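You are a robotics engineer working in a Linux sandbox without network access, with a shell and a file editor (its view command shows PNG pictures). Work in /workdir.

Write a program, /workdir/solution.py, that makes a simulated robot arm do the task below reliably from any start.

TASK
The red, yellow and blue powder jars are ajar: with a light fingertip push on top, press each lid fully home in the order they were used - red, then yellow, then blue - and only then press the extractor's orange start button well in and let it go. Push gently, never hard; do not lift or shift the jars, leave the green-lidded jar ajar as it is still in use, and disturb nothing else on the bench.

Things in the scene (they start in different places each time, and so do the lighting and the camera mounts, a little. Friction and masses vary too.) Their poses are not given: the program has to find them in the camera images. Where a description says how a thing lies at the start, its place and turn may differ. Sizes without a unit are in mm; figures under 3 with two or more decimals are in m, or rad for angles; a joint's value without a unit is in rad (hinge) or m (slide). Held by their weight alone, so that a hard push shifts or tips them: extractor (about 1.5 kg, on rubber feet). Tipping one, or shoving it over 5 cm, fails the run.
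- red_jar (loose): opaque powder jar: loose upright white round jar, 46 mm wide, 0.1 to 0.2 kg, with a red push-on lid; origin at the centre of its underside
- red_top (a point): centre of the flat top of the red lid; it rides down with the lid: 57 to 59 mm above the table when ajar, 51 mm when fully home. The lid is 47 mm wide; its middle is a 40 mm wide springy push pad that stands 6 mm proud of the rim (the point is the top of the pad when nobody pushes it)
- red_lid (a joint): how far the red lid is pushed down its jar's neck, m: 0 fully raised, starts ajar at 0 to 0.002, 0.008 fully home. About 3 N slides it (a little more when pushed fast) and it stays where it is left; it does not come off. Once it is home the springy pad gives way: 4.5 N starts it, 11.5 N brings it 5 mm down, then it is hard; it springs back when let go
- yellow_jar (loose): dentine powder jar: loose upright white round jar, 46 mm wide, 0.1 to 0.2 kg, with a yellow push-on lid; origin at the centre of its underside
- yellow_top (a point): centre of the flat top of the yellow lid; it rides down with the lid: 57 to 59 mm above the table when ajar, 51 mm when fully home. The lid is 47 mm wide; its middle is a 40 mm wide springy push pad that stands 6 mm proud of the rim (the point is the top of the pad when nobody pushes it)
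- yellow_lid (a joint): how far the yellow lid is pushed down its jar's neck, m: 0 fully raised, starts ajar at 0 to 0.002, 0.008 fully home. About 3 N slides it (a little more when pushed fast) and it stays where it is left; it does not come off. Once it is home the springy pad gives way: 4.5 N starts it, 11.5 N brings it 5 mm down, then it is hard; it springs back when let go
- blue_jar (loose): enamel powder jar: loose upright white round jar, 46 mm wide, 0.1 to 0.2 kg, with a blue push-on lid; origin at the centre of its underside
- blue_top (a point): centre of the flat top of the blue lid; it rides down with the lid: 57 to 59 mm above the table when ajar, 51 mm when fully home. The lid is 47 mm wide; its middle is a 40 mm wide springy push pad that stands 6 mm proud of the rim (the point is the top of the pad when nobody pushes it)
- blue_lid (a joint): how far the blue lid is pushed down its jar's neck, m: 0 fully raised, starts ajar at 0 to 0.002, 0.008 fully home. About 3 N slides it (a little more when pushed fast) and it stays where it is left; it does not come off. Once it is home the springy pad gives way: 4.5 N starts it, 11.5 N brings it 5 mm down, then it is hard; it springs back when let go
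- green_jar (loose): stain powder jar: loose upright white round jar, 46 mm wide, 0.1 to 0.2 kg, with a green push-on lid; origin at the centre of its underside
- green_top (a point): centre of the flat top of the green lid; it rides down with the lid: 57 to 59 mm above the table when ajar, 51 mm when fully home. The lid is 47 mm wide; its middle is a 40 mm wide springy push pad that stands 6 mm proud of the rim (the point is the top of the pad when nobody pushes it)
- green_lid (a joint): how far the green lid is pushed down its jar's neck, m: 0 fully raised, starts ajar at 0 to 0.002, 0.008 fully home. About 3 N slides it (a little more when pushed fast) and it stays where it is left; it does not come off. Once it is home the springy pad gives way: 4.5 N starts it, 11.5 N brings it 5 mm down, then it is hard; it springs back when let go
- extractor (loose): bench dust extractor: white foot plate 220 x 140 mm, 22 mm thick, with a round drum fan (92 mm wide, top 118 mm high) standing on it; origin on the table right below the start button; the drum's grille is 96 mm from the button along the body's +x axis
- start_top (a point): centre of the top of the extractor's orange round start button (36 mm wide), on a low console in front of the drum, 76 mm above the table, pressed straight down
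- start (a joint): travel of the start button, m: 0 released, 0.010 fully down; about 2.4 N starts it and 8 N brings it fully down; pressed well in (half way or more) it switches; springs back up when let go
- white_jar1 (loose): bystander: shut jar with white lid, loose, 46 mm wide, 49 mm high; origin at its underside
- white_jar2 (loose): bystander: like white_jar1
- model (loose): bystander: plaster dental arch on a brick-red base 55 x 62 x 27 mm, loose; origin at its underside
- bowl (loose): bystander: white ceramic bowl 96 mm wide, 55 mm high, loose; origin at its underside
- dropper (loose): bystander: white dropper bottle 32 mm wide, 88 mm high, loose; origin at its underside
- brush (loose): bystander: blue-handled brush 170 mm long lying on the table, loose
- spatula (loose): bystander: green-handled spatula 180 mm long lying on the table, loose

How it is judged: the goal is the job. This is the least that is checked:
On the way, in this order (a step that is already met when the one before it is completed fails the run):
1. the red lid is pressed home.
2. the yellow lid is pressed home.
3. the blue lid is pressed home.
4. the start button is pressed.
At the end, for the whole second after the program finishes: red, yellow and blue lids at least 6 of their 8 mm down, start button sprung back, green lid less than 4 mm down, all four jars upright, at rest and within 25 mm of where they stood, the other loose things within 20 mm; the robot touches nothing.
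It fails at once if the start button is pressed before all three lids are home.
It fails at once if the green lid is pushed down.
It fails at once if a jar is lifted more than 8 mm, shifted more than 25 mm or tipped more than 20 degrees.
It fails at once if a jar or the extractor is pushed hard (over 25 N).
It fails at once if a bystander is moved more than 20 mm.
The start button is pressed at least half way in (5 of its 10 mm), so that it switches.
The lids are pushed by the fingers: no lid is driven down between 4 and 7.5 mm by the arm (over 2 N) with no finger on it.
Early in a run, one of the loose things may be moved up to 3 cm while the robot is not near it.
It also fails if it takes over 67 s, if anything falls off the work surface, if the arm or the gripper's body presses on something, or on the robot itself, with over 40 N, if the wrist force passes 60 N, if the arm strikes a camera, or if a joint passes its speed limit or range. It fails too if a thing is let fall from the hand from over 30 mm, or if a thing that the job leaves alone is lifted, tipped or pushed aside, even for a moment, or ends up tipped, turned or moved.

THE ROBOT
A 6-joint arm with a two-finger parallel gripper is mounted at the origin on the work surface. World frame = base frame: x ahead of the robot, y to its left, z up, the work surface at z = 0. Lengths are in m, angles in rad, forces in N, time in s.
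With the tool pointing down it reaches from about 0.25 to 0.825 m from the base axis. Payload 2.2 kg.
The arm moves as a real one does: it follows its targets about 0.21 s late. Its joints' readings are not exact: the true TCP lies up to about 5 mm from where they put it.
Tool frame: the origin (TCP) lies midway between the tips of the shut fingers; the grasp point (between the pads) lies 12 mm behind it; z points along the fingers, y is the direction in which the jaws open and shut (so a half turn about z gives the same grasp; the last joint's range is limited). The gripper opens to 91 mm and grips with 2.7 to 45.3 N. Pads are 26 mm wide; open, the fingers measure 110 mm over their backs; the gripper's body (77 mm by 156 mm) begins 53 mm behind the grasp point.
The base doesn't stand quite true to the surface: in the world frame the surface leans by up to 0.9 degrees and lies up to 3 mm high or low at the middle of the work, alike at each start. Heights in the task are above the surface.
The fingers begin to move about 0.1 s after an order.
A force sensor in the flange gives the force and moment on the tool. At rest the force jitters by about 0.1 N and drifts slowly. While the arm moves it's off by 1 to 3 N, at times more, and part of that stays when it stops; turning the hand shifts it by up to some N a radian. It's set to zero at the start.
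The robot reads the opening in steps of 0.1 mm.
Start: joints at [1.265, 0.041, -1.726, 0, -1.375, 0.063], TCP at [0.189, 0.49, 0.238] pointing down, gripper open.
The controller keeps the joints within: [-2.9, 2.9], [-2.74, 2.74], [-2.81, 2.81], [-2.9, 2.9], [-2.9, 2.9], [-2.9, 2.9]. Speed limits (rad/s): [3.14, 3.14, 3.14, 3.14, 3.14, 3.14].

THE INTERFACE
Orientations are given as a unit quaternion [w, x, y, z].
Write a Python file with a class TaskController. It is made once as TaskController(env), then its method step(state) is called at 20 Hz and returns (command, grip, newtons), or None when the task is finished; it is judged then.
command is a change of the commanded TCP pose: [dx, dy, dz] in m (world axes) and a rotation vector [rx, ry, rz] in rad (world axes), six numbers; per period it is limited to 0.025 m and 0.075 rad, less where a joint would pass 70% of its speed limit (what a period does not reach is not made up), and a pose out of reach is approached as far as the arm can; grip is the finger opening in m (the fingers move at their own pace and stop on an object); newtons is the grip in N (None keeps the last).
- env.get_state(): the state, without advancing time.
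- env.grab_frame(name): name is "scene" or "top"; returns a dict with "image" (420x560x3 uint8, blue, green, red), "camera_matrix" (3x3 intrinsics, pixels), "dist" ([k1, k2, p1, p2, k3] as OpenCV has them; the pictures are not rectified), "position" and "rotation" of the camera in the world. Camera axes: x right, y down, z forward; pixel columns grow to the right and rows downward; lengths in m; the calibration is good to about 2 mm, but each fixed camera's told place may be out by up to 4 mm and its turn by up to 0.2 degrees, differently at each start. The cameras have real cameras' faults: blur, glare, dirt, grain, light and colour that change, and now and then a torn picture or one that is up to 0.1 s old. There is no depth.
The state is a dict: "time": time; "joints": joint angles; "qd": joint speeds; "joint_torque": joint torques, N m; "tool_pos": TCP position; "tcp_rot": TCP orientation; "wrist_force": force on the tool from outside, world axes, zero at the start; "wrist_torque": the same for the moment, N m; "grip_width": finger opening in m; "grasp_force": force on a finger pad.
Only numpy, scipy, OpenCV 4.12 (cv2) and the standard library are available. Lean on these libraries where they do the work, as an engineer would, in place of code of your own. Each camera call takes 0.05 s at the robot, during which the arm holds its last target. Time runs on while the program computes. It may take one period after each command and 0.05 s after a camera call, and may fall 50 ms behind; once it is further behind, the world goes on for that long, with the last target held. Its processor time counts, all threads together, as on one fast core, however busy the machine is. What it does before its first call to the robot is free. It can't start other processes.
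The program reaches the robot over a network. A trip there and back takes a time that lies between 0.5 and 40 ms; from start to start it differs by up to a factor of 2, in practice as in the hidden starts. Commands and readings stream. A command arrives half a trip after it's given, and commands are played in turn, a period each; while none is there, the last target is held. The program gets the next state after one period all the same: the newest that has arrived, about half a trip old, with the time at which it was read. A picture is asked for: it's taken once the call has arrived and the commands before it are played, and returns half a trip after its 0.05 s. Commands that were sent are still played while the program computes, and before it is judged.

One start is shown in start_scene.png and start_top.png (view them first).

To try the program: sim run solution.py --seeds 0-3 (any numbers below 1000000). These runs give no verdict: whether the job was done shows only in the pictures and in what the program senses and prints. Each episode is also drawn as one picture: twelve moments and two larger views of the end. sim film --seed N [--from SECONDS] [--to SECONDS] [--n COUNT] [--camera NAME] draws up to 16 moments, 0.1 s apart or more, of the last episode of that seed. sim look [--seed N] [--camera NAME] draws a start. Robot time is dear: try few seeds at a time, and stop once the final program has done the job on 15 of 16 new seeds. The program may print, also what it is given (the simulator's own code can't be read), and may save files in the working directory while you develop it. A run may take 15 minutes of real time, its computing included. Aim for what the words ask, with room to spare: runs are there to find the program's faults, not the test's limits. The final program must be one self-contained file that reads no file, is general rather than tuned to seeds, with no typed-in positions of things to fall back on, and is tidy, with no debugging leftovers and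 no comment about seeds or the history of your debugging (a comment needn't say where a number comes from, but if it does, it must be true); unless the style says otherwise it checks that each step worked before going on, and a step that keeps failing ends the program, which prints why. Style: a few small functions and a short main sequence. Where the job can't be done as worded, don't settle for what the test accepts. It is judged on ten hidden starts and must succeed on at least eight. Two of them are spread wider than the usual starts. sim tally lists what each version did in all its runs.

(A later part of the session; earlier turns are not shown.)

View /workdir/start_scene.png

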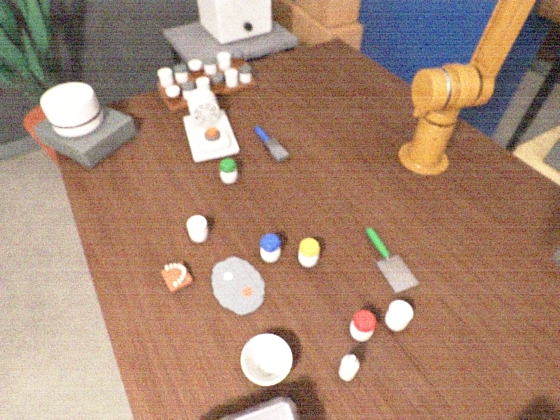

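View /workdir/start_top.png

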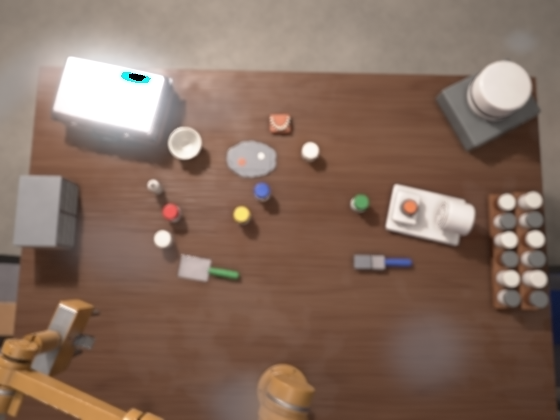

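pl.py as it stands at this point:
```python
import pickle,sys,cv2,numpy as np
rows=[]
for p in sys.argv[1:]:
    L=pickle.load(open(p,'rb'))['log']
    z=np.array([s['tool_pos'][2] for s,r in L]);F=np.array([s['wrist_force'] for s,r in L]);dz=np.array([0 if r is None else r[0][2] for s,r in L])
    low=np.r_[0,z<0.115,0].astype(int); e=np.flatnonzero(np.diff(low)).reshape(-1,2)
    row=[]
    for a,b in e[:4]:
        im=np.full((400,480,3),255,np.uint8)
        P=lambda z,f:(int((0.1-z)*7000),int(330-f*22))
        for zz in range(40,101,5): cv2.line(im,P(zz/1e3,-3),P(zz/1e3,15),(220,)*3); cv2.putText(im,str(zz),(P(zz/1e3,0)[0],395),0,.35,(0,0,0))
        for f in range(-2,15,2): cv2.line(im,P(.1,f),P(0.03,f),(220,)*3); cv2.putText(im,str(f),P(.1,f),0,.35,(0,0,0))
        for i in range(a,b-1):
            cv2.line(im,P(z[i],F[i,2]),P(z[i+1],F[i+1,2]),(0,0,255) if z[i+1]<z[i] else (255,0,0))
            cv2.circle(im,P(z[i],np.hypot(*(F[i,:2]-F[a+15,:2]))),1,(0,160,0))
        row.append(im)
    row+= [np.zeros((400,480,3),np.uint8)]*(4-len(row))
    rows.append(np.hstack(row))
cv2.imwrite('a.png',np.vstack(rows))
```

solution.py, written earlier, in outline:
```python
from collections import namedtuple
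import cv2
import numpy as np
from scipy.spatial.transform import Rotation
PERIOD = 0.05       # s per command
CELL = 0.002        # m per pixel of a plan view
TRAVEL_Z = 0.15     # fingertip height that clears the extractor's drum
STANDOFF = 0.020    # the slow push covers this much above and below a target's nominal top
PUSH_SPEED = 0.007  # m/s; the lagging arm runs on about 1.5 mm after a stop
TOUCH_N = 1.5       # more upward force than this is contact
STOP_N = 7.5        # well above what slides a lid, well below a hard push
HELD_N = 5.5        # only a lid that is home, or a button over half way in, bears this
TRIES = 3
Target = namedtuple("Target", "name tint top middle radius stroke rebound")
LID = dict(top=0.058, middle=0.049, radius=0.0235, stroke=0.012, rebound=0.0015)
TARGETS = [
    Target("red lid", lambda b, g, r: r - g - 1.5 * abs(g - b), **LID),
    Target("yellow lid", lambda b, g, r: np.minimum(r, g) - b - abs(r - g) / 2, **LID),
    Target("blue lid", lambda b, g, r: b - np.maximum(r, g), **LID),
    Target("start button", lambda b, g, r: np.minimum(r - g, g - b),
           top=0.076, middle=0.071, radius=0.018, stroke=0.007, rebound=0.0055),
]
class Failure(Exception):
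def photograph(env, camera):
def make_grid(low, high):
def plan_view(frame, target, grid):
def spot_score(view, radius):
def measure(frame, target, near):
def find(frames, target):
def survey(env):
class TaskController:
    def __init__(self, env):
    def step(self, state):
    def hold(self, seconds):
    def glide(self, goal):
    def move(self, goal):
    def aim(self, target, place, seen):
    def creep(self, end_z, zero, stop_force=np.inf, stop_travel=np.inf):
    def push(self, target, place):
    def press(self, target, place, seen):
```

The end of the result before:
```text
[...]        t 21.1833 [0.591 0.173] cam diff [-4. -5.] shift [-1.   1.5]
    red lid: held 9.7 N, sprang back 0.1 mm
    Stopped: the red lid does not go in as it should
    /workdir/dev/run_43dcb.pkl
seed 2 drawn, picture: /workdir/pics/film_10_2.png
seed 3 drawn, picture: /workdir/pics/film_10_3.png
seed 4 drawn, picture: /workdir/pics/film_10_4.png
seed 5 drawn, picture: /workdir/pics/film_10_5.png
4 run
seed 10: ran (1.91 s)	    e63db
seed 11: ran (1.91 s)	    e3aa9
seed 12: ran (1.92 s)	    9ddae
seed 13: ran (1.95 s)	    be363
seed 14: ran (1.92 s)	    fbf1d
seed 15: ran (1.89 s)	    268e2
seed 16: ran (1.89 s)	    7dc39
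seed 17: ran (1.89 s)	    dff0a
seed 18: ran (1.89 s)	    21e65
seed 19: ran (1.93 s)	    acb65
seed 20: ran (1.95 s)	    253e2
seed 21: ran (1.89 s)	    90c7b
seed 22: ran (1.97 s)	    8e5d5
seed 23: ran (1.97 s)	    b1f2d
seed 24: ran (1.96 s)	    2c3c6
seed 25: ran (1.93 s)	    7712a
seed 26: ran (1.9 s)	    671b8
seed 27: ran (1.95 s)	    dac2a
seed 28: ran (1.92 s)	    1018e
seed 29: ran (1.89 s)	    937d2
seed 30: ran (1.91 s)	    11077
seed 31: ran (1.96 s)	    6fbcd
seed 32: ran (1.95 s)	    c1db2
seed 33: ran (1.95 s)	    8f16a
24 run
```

```bash
cd /workdir; python3 pl.py dev/run_5d65f.pkl dev/run_a6bf5.pkl dev/run_43dcb.pkl; python3 - <<'E'
import pickle,numpy as np
L=pickle.load(open('dev/run_5d65f.pkl','rb'))['log']
c=L[0][0]['tool_pos'].copy()
for s,r in L:
    if r is None: break
    c+=r[0][:3]
    if 7.8<s['time']<11.5: print(f"{s['time']:.2f} cmd {c[2]*1e3:.1f}",(s['tool_pos']*1e3).round(1),s['wrist_force'].round(1))
E
python3 - <<'E'
import pickle,numpy as np,glob,sys
sys.path.insert(0,'/workdir')
import solution as S
for p in sorted(glob.glob('/workdir/dev/cap_*.pkl')):
    fr,st=pickle.load(open(p,'rb'))
    F=[dict(fr[n][0],image=np.median([f['image'] for f in fr[n][:5]],0).astype(np.float32)) for n in ('top','scene')]
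    s=p[-9:-4]
    for T in S.TARGETS:
        a,b=S.find(F,T)
        g=S.make_grid((0.2,-.65),(.85,.65)); sc=[S.spot_score(S.plan_view(f,T,g),T.radius) for f in F]; t=np.sqrt(sc[0])+np.sqrt(sc[1])
        k=np.unravel_index(t.argmax(),t.shape); far=np.linalg.norm(g-g[k],axis=2)>.06
        s+=f" | {g[k].round(2)} {(sc[0]*~far).max():.0f},{(sc[1]*~far).max():.0f} {t.max():.0f}/{(t*far).max():.0f} "+(f'NONE {a is None} {b is None}' if a is None or b is None else str(((b-a)*1000).round().astype(int)))
    print(s)
E
```

View /workdir/a.png

```text
7.84 cmd 63.3 [588.2  43.9  66. ] [-0.7 -0.6 -0.5]
7.89 cmd 63.0 [588.2  43.9  65.7] [-0.2 -0.8 -0.2]
7.94 cmd 62.6 [588.2  43.9  65.3] [-0.1 -0.7 -0. ]
7.99 cmd 62.3 [588.2  43.9  65. ] [-0.3 -0.5  0.2]
8.04 cmd 61.9 [588.2  43.9  64.6] [ 0.3 -0.2  0.3]
8.09 cmd 61.6 [588.2  43.8  64.3] [-0.1 -0.1  1. ]
8.14 cmd 61.2 [588.2  43.9  64. ] [-0.1 -0.2  0.7]
8.19 cmd 60.9 [588.2  43.9  63.6] [ 0.3 -0.3  0.2]
8.24 cmd 60.5 [588.2  43.9  63.2] [-0.4 -0.1  0.1]
8.29 cmd 60.2 [588.3  43.9  63.1] [-0.9  0.3  3.1]
8.34 cmd 59.8 [588.3  43.9  62.9] [-1.3  0.   3.1]
8.39 cmd 59.5 [588.4  43.9  62.8] [-0.9 -0.1  3. ]
8.44 cmd 59.1 [588.6  43.9  62.5] [-0.4 -0.5  3. ]
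8.49 cmd 58.8 [588.7  43.9  62.2] [-0.3 -0.8  2.9]
8.54 cmd 58.4 [588.8  43.9  61.9] [-0.6 -0.5  3. ]
8.59 cmd 58.1 [588.7  43.9  61.3] [ 0.2 -1.   2.3]
8.64 cmd 57.7 [588.7  43.9  60.8] [ 0.7 -1.5  3.1]
8.69 cmd 57.4 [588.7  43.9  60.4] [ 0.5 -1.   3. ]
8.74 cmd 57.0 [588.7  43.9  60. ] [ 1.1 -0.6  2.6]
8.79 cmd 56.7 [588.7  43.9  59.7] [ 1.2 -1.   3.2]
8.84 cmd 56.3 [588.7  43.9  59.3] [ 1.2 -0.7  3.5]
8.89 cmd 56.0 [588.6  43.9  58.9] [ 1.4 -0.2  3.2]
8.94 cmd 55.6 [588.5  43.9  58.6] [ 1.5 -0.2  2.7]
8.99 cmd 55.3 [588.5  43.9  58.2] [1.1 0.1 3.4]
9.04 cmd 54.9 [588.4  43.9  57.8] [ 1.2 -0.3  3. ]
9.09 cmd 54.6 [588.4  43.9  57.4] [ 1.1 -0.1  3.2]
9.14 cmd 54.2 [588.3  43.9  57. ] [ 1.3 -0.5  3. ]
9.19 cmd 53.9 [588.3  43.9  56.6] [ 1.2 -0.3  2.9]
9.24 cmd 53.5 [588.3  43.9  56.3] [ 1.2 -0.2  2.6]
9.29 cmd 53.2 [588.3  43.9  56. ] [ 1.2 -0.4  2.8]
9.34 cmd 52.8 [588.3  43.9  55.7] [0.8 0.1 4.7]
9.39 cmd 52.5 [588.3  43.9  55.5] [ 0.2 -0.1  5.1]
9.44 cmd 52.1 [588.3  43.9  55.3] [-0.2 -0.2  5.5]
9.49 cmd 51.8 [588.4  43.9  55. ] [-1.  -0.2  5.7]
9.54 cmd 51.4 [588.4  43.9  54.8] [-1.5 -0.5  5.9]
9.59 cmd 51.1 [588.4  43.9  54.5] [-1.6 -0.2  6.8]
9.64 cmd 50.7 [588.4  43.9  54.1] [-0.5  0.1  7.7]
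9.69 cmd 50.4 [588.4  43.9  53.8] [-0.7  0.4  7.8]
9.74 cmd 50.0 [588.4  43.9  53.5] [-0.6  0.5  8. ]
9.79 cmd 50.0 [588.4  43.9  53.2] [-1.3  0.7  8.7]
9.84 cmd 50.0 [588.4  43.9  53. ] [-1.5  0.7  8.8]
9.89 cmd 50.0 [588.4  43.9  52.7] [-1.7  0.9  8.5]
9.94 cmd 50.0 [588.4  43.9  52.5] [-1.9  0.5  8.8]
9.99 cmd 50.0 [588.4  43.9  52.3] [-1.8  0.8  9.2]
10.04 cmd 50.0 [588.4  44.   52.2] [-2.1  1.1  9.5]
10.09 cmd 50.0 [588.4  43.9  52.2] [-1.8  0.7  9.4]
10.14 cmd 50.0 [588.4  43.9  52.1] [-1.9  0.9  9.2]
10.19 cmd 50.0 [588.4  44.   52.1] [-2.   0.7  9.3]
10.24 cmd 50.0 [588.4  43.9  52.1] [-1.9  0.7  9.4]
10.29 cmd 50.0 [588.4  44.   52.1] [-2.   0.7  9.1]
10.34 cmd 50.0 [588.4  44.   52.1] [-2.1  0.7  9.5]
10.39 cmd 50.4 [588.4  44.   52.1] [-1.9  0.9  9.4]
10.44 cmd 50.7 [588.4  43.9  52.1] [-1.7  0.8  9.4]
10.49 cmd 51.1 [588.4  43.9  52.1] [-2.1  0.6  9.1]
10.54 cmd 51.4 [588.4  43.9  52.1] [-2.   0.7  9.2]
10.59 cmd 51.8 [588.4  44.   52.1] [-1.9  0.7  9.5]
10.64 cmd 52.1 [588.4  43.9  52.1] [-2.   0.8  9.4]
10.69 cmd 52.5 [588.4  44.   52.1] [-1.8  0.7  9.6]
10.74 cmd 52.8 [588.4  44.   52.1] [-2.1  0.9  9.2]
10.79 cmd 53.2 [588.4  44.   52.1] [-2.   0.7  9.3]
10.84 cmd 53.5 [588.4  43.9  52.1] [-2.   0.7  9.3]
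10.89 cmd 53.9 [588.4  44.   52.1] [-1.8  0.6  9.4]
10.94 cmd 54.2 [588.4  43.9  52.1] [-2.   0.7  9.3]
10.99 cmd 54.6 [588.4  43.9  52.1] [-1.6  0.6  9.3]
11.04 cmd 54.9 [588.4  44.   52.1] [-1.9  0.9  9.4]
11.09 cmd 55.3 [588.4  43.9  52.1] [-2.   0.7  9.2]
11.14 cmd 55.6 [588.4  44.   52.1] [-1.8  0.6  9.2]
11.19 cmd 56.0 [588.4  44.   52.1] [-1.8  0.6  9.3]
11.24 cmd 56.3 [588.4  44.   52.1] [-1.9  0.6  9.4]
11.29 cmd 56.7 [588.3  43.9  52.1] [-0.4  1.1  9.7]
11.34 cmd 57.0 [588.3  44.   52.1] [-0.   1.   9.3]
11.39 cmd 57.4 [588.3  43.9  52.2] [0.4 1.  9.2]
11.44 cmd 58.7 [588.3  43.9  52.4] [0.7 0.7 8.9]
11.49 cmd 62.7 [588.3  43.9  52.7] [1.  0.7 8.3]
1018e | [0.44 0.23] 76,84 18/6 [-1 -6] | [0.54 0.1 ] 42,85 16/5 [-1 -4] | [ 0.57 -0.04] 41,86 16/6 [0 0] | [ 0.47 -0.22] 20,35 10/5 [1 5]
11077 | [0.6 0.2] 98,93 19/5 [-1 -3] | [ 0.44 -0.11] 99,99 20/8 [1 0] | [0.56 0.13] 80,81 18/7 [ 0 -3] | [ 0.63 -0.28] 45,37 12/3 [4 7]
21e65 | [ 0.57 -0.21] 68,117 19/4 [-1  6] | [0.62 0.28] 20,68 12/8 [-3 -4] | [0.51 0.12] 35,88 15/7 [-2 -1] | [ 0.61 -0.35] 16,49 10/3 [ 8 12]
253e2 | [0.52 0.33] 77,97 18/3 [-5 -6] | [ 0.45 -0.15] 80,102 19/8 [-2  1] | [0.51 0.06] 73,73 17/7 [-3 -3] | [ 0.58 -0.39] 46,51 14/3 [3 6]
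268e2 | [ 0.49 -0.08] 105,94 20/6 [-2 -2] | [ 0.43 -0.18] 100,91 19/4 [-1  1] | [0.46 0.27] 74,86 18/7 [-4 -7] | [ 0.6  -0.26] 42,32 12/4 [1 6]
2c3c6 | [0.5  0.27] 86,52 16/6 [ -2 -11] | [ 0.48 -0.03] 76,87 18/5 [ 1 -8] | [ 0.6  -0.05] 45,82 16/6 [ 2 -5] | [ 0.47 -0.38] 30,43 12/4 [6 1]
671b8 | [0.42 0.09] 100,123 21/5 [3 0] | [ 0.55 -0.25] 92,104 19/7 [10 12] | [ 0.58 -0.05] 91,93 19/7 [6 5] | [ 0.49 -0.33] 42,57 12/4 [12 13]
6fbcd | [0.55 0.06] 107,96 20/6 [-12  -8] | [ 0.57 -0.05] 88,97 19/4 [-10  -5] | [ 0.48 -0.12] 88,89 19/7 [-8 -4] | [ 0.57 -0.2 ] 39,46 13/4 [-5 -1]
7712a | [0.53 0.04] 94,70 18/9 [-1 -6] | [0.47 0.2 ] 82,68 17/3 [-1 -6] | [0.41 0.16] 77,74 17/6 [-2 -6] | [ 0.61 -0.35] 38,30 12/3 [3 4]
7dc39 | [0.51 0.25] 80,106 19/8 [-2  4] | [0.45 0.18] 93,94 19/3 [-1  4] | [ 0.57 -0.14] 79,80 17/7 [ 4 13] | [ 0.51 -0.23] 41,19 10/3 [ 6 14]
8e5d5 | [ 0.67 -0.01] 109,98 20/4 [-6  3] | [ 0.39 -0.18] 74,93 18/8 [-5  3] | [0.48 0.2 ] 77,84 18/7 [-8 -1] | [ 0.56 -0.3 ] 54,50 14/3 [-3 10]
8f16a | [0.54 0.17] 107,71 19/6 [-6 -6] | [0.59 0.11] 101,68 18/4 [-5 -5] | [ 0.57 -0.12] 76,88 18/7 [-3  0] | [ 0.52 -0.27] 43,54 14/3 [-1  5]
90c7b | [0.52 0.17] 89,90 18/5 [-11  -9] | [0.65 0.24] 89,58 16/4 [-11 -11] | [0.49 0.01] 73,64 16/6 [-8 -8] | [ 0.47 -0.36] 53,29 13/3 [-3  0]
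937d2 | [0.39 0.17] 109,87 20/4 [-1 -7] | [ 0.46 -0.12] 109,76 19/4 [ 2 -2] | [ 0.65 -0.  ] 62,45 15/6 [ 2 -3] | [ 0.56 -0.3 ] 46,34 13/4 [4 2]
9ddae | [0.55 0.25] 100,112 20/3 [-4 -6] | [0.55 0.02] 93,97 19/7 [-2 -4] | [0.49 0.33] 80,81 18/6 [-4 -6] | [ 0.51 -0.28] 51,48 14/4 [4 3]
acb65 | [0.49 0.01] 92,104 19/8 [-7 -6] | [0.43 0.24] 77,82 18/4 [-8 -6] | [0.58 0.33] 68,70 16/7 [-7 -8] | [ 0.49 -0.27] 32,52 13/4 [-2  2]
b1f2d | [0.6 0.1] 104,89 20/5 [-6  2] | [0.53 0.28] 95,78 18/3 [-8  1] | [ 0.44 -0.18] 79,78 18/7 [-5  5] | [ 0.64 -0.3 ] 38,60 13/5 [-2 12]
be363 | [ 0.6  -0.21] 97,118 21/7 [-7 -1] | [ 0.61 -0.05] 83,100 19/5 [-8 -4] | [0.58 0.23] 68,72 17/7 [-10  -6] | [ 0.59 -0.39] 36,56 13/3 [-3  5]
c1db2 | [0.46 0.18] 50,91 16/4 [ -7 -14] | [ 0.63 -0.05] 42,108 16/6 [ -4 -11] | [0.51 0.34] 29,66 13/6 [ -6 -13] | [ 0.43 -0.21] 17,36 10/4 [ -4 -10]
dac2a | [0.48 0.17] 108,26 15/3 NONE False True | [ 0.43 -0.09] 100,25 15/8 [-5  1] | [0.54 0.25] 84,13 13/6 [1 3] | [ 0.48 -0.19] 40,9 8/5 NONE False True
dff0a | [0.51 0.31] 99,50 16/4 [  2 -11] | [0.56 0.12] 92,33 14/6 [  5 -10] | [ 0.43 -0.25] 78,0 9/4 NONE False True | [ 0.57 -0.25] 47,34 10/3 [13  7]
e3aa9 | [0.59 0.01] 58,112 18/3 [ 1 -1] | [ 0.38 -0.23] 22,97 14/5 [2 3] | [ 0.53 -0.07] 25,87 14/6 [2 0] | [ 0.5 -0.4] 21,42 11/4 [8 7]
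e63db | [ 0.49 -0.06] 102,115 21/5 [-1  2] | [0.56 0.04] 88,95 19/6 [-1  0] | [ 0.46 -0.13] 82,87 18/7 [0 2] | [ 0.64 -0.27] 49,50 14/4 [4 8]
fbf1d | [ 0.66 -0.08] 114,117 21/7 [0 1] | [0.4 0.2] 86,85 18/3 [-2 -5] | [ 0.42 -0.02] 80,88 18/7 [ 1 -2] | [ 0.49 -0.39] 40,48 12/4 [ 7 11]
```

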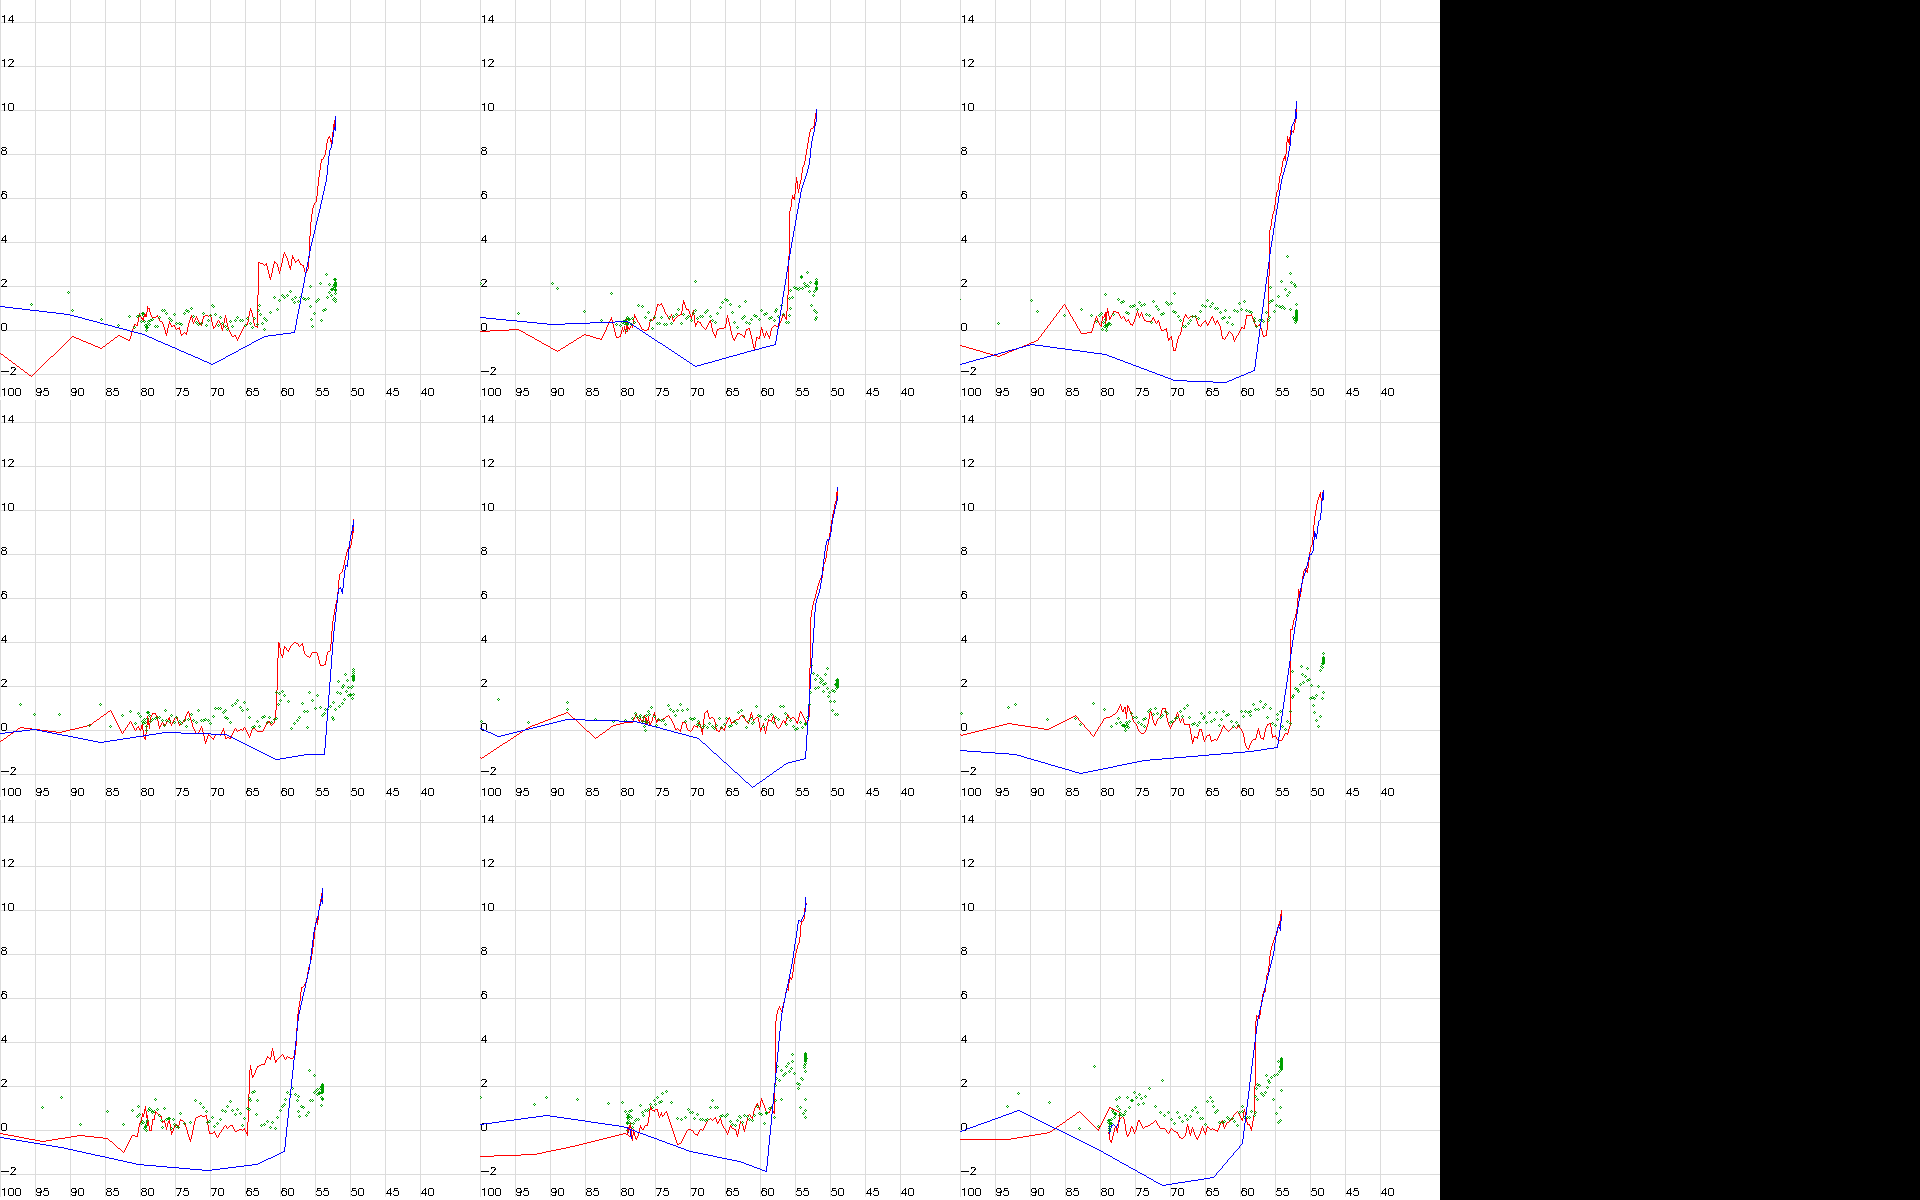

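```bash
cd /workdir; python3 - <<'E'
import pickle,cv2,numpy as np
rows=[]
for k in ['dac2a','dff0a','21e65','c1db2']:
    fr,st=pickle.load(open(f'dev/cap_{k}.pkl','rb'))
    rows.append(np.hstack([np.median([f['image'] for f in fr[n]],0).astype(np.uint8) for n in ('top','scene')]))
cv2.imwrite('a.png',cv2.resize(np.vstack(rows),None,fx=1.2,fy=1.2,interpolation=cv2.INTER_CUBIC))
import glob
for p in ['a6bf5','1b5d2','43dcb']:
    L=pickle.load(open(f'dev/run_{p}.pkl','rb'))['log']
    c=L[0][0]['tool_pos'].copy();n=0
    for s,r in L:
        if r is None: break
        c+=r[0][:3]; n=n+1 if not r[0].any() else 0
        if n==10: print(p,s['time'],(c*1e3).round(),((s['tool_pos']-c)*1e3).round(1))
E
```

View /workdir/a.png

```text
a6bf5 4.5333 [ 374. -214.  150.] [0.  0.9 0.8]
a6bf5 5.9667 [ 389. -188.   78.] [ 0.6 -0.2  1.9]
a6bf5 11.0167 [ 389. -188.   48.] [0.3 0.1 1.6]
a6bf5 13.7667 [ 374. -214.  150.] [0.3 0.8 0.7]
a6bf5 14.95 [ 376. -207.  150.] [ 1.8 -0.6  2.7]
a6bf5 15.75 [ 374. -207.  147.] [0.  0.8 0.9]
a6bf5 17.175 [ 389. -181.   75.] [0.3 0.1 1.7]
a6bf5 22.025 [ 389. -181.   47.] [ 1.3 -0.2  2.4]
a6bf5 24.775 [ 372. -213.  147.] [0.3 0.8 0.7]
a6bf5 25.9583 [ 373. -207.  147.] [ 1.6 -0.5  2.5]
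a6bf5 27.3917 [ 389. -180.   75.] [0.2 0.2 1.7]
a6bf5 32.3917 [ 389. -180.   46.] [ 1.3 -0.2  2.5]
1b5d2 3.975 [412. -62. 150.] [-0.3  0.9  0.8]
1b5d2 5.3917 [430. -37.  78.] [0.8 0.  2. ]
1b5d2 10.2417 [430. -37.  49.] [0.4 0.2 1.7]
1b5d2 12.9417 [412. -62. 150.] [0.8 0.7 1.1]
1b5d2 14.0583 [413. -58. 150.] [0.1 0.1 0.8]
1b5d2 15.475 [430. -34.  78.] [0.1 0.3 1.7]
1b5d2 20.375 [430. -34.  49.] [1.3 0.2 2.3]
1b5d2 23.125 [412. -62. 150.] [0.7 0.5 1.1]
1b5d2 24.5417 [430. -34.  78.] [0.1 0.1 1.7]
1b5d2 29.5417 [430. -34.  48.] [1.4 0.2 2.4]
43dcb 3.6417 [575. 148. 150.] [-0.3  0.9  1. ]
43dcb 5.0667 [592. 173.  78.] [0.2 0.3 1.7]
43dcb 9.5667 [592. 173.  52.] [0.5 0.4 2.3]
43dcb 12.2667 [575. 148. 150.] [-0.   0.7  1. ]
43dcb 13.6833 [591. 175.  78.] [-0.6  0.   0.9]
43dcb 18.3833 [591. 175.  50.] [1.3 0.6 3.1]
43dcb 21.1333 [575. 148. 150.] [0.1 0.4 1. ]
43dcb 22.5583 [590. 174.  78.] [-1.9 -0.7 -0.3]
43dcb 27.1083 [590. 174.  51.] [0.9 0.7 2.8]
```

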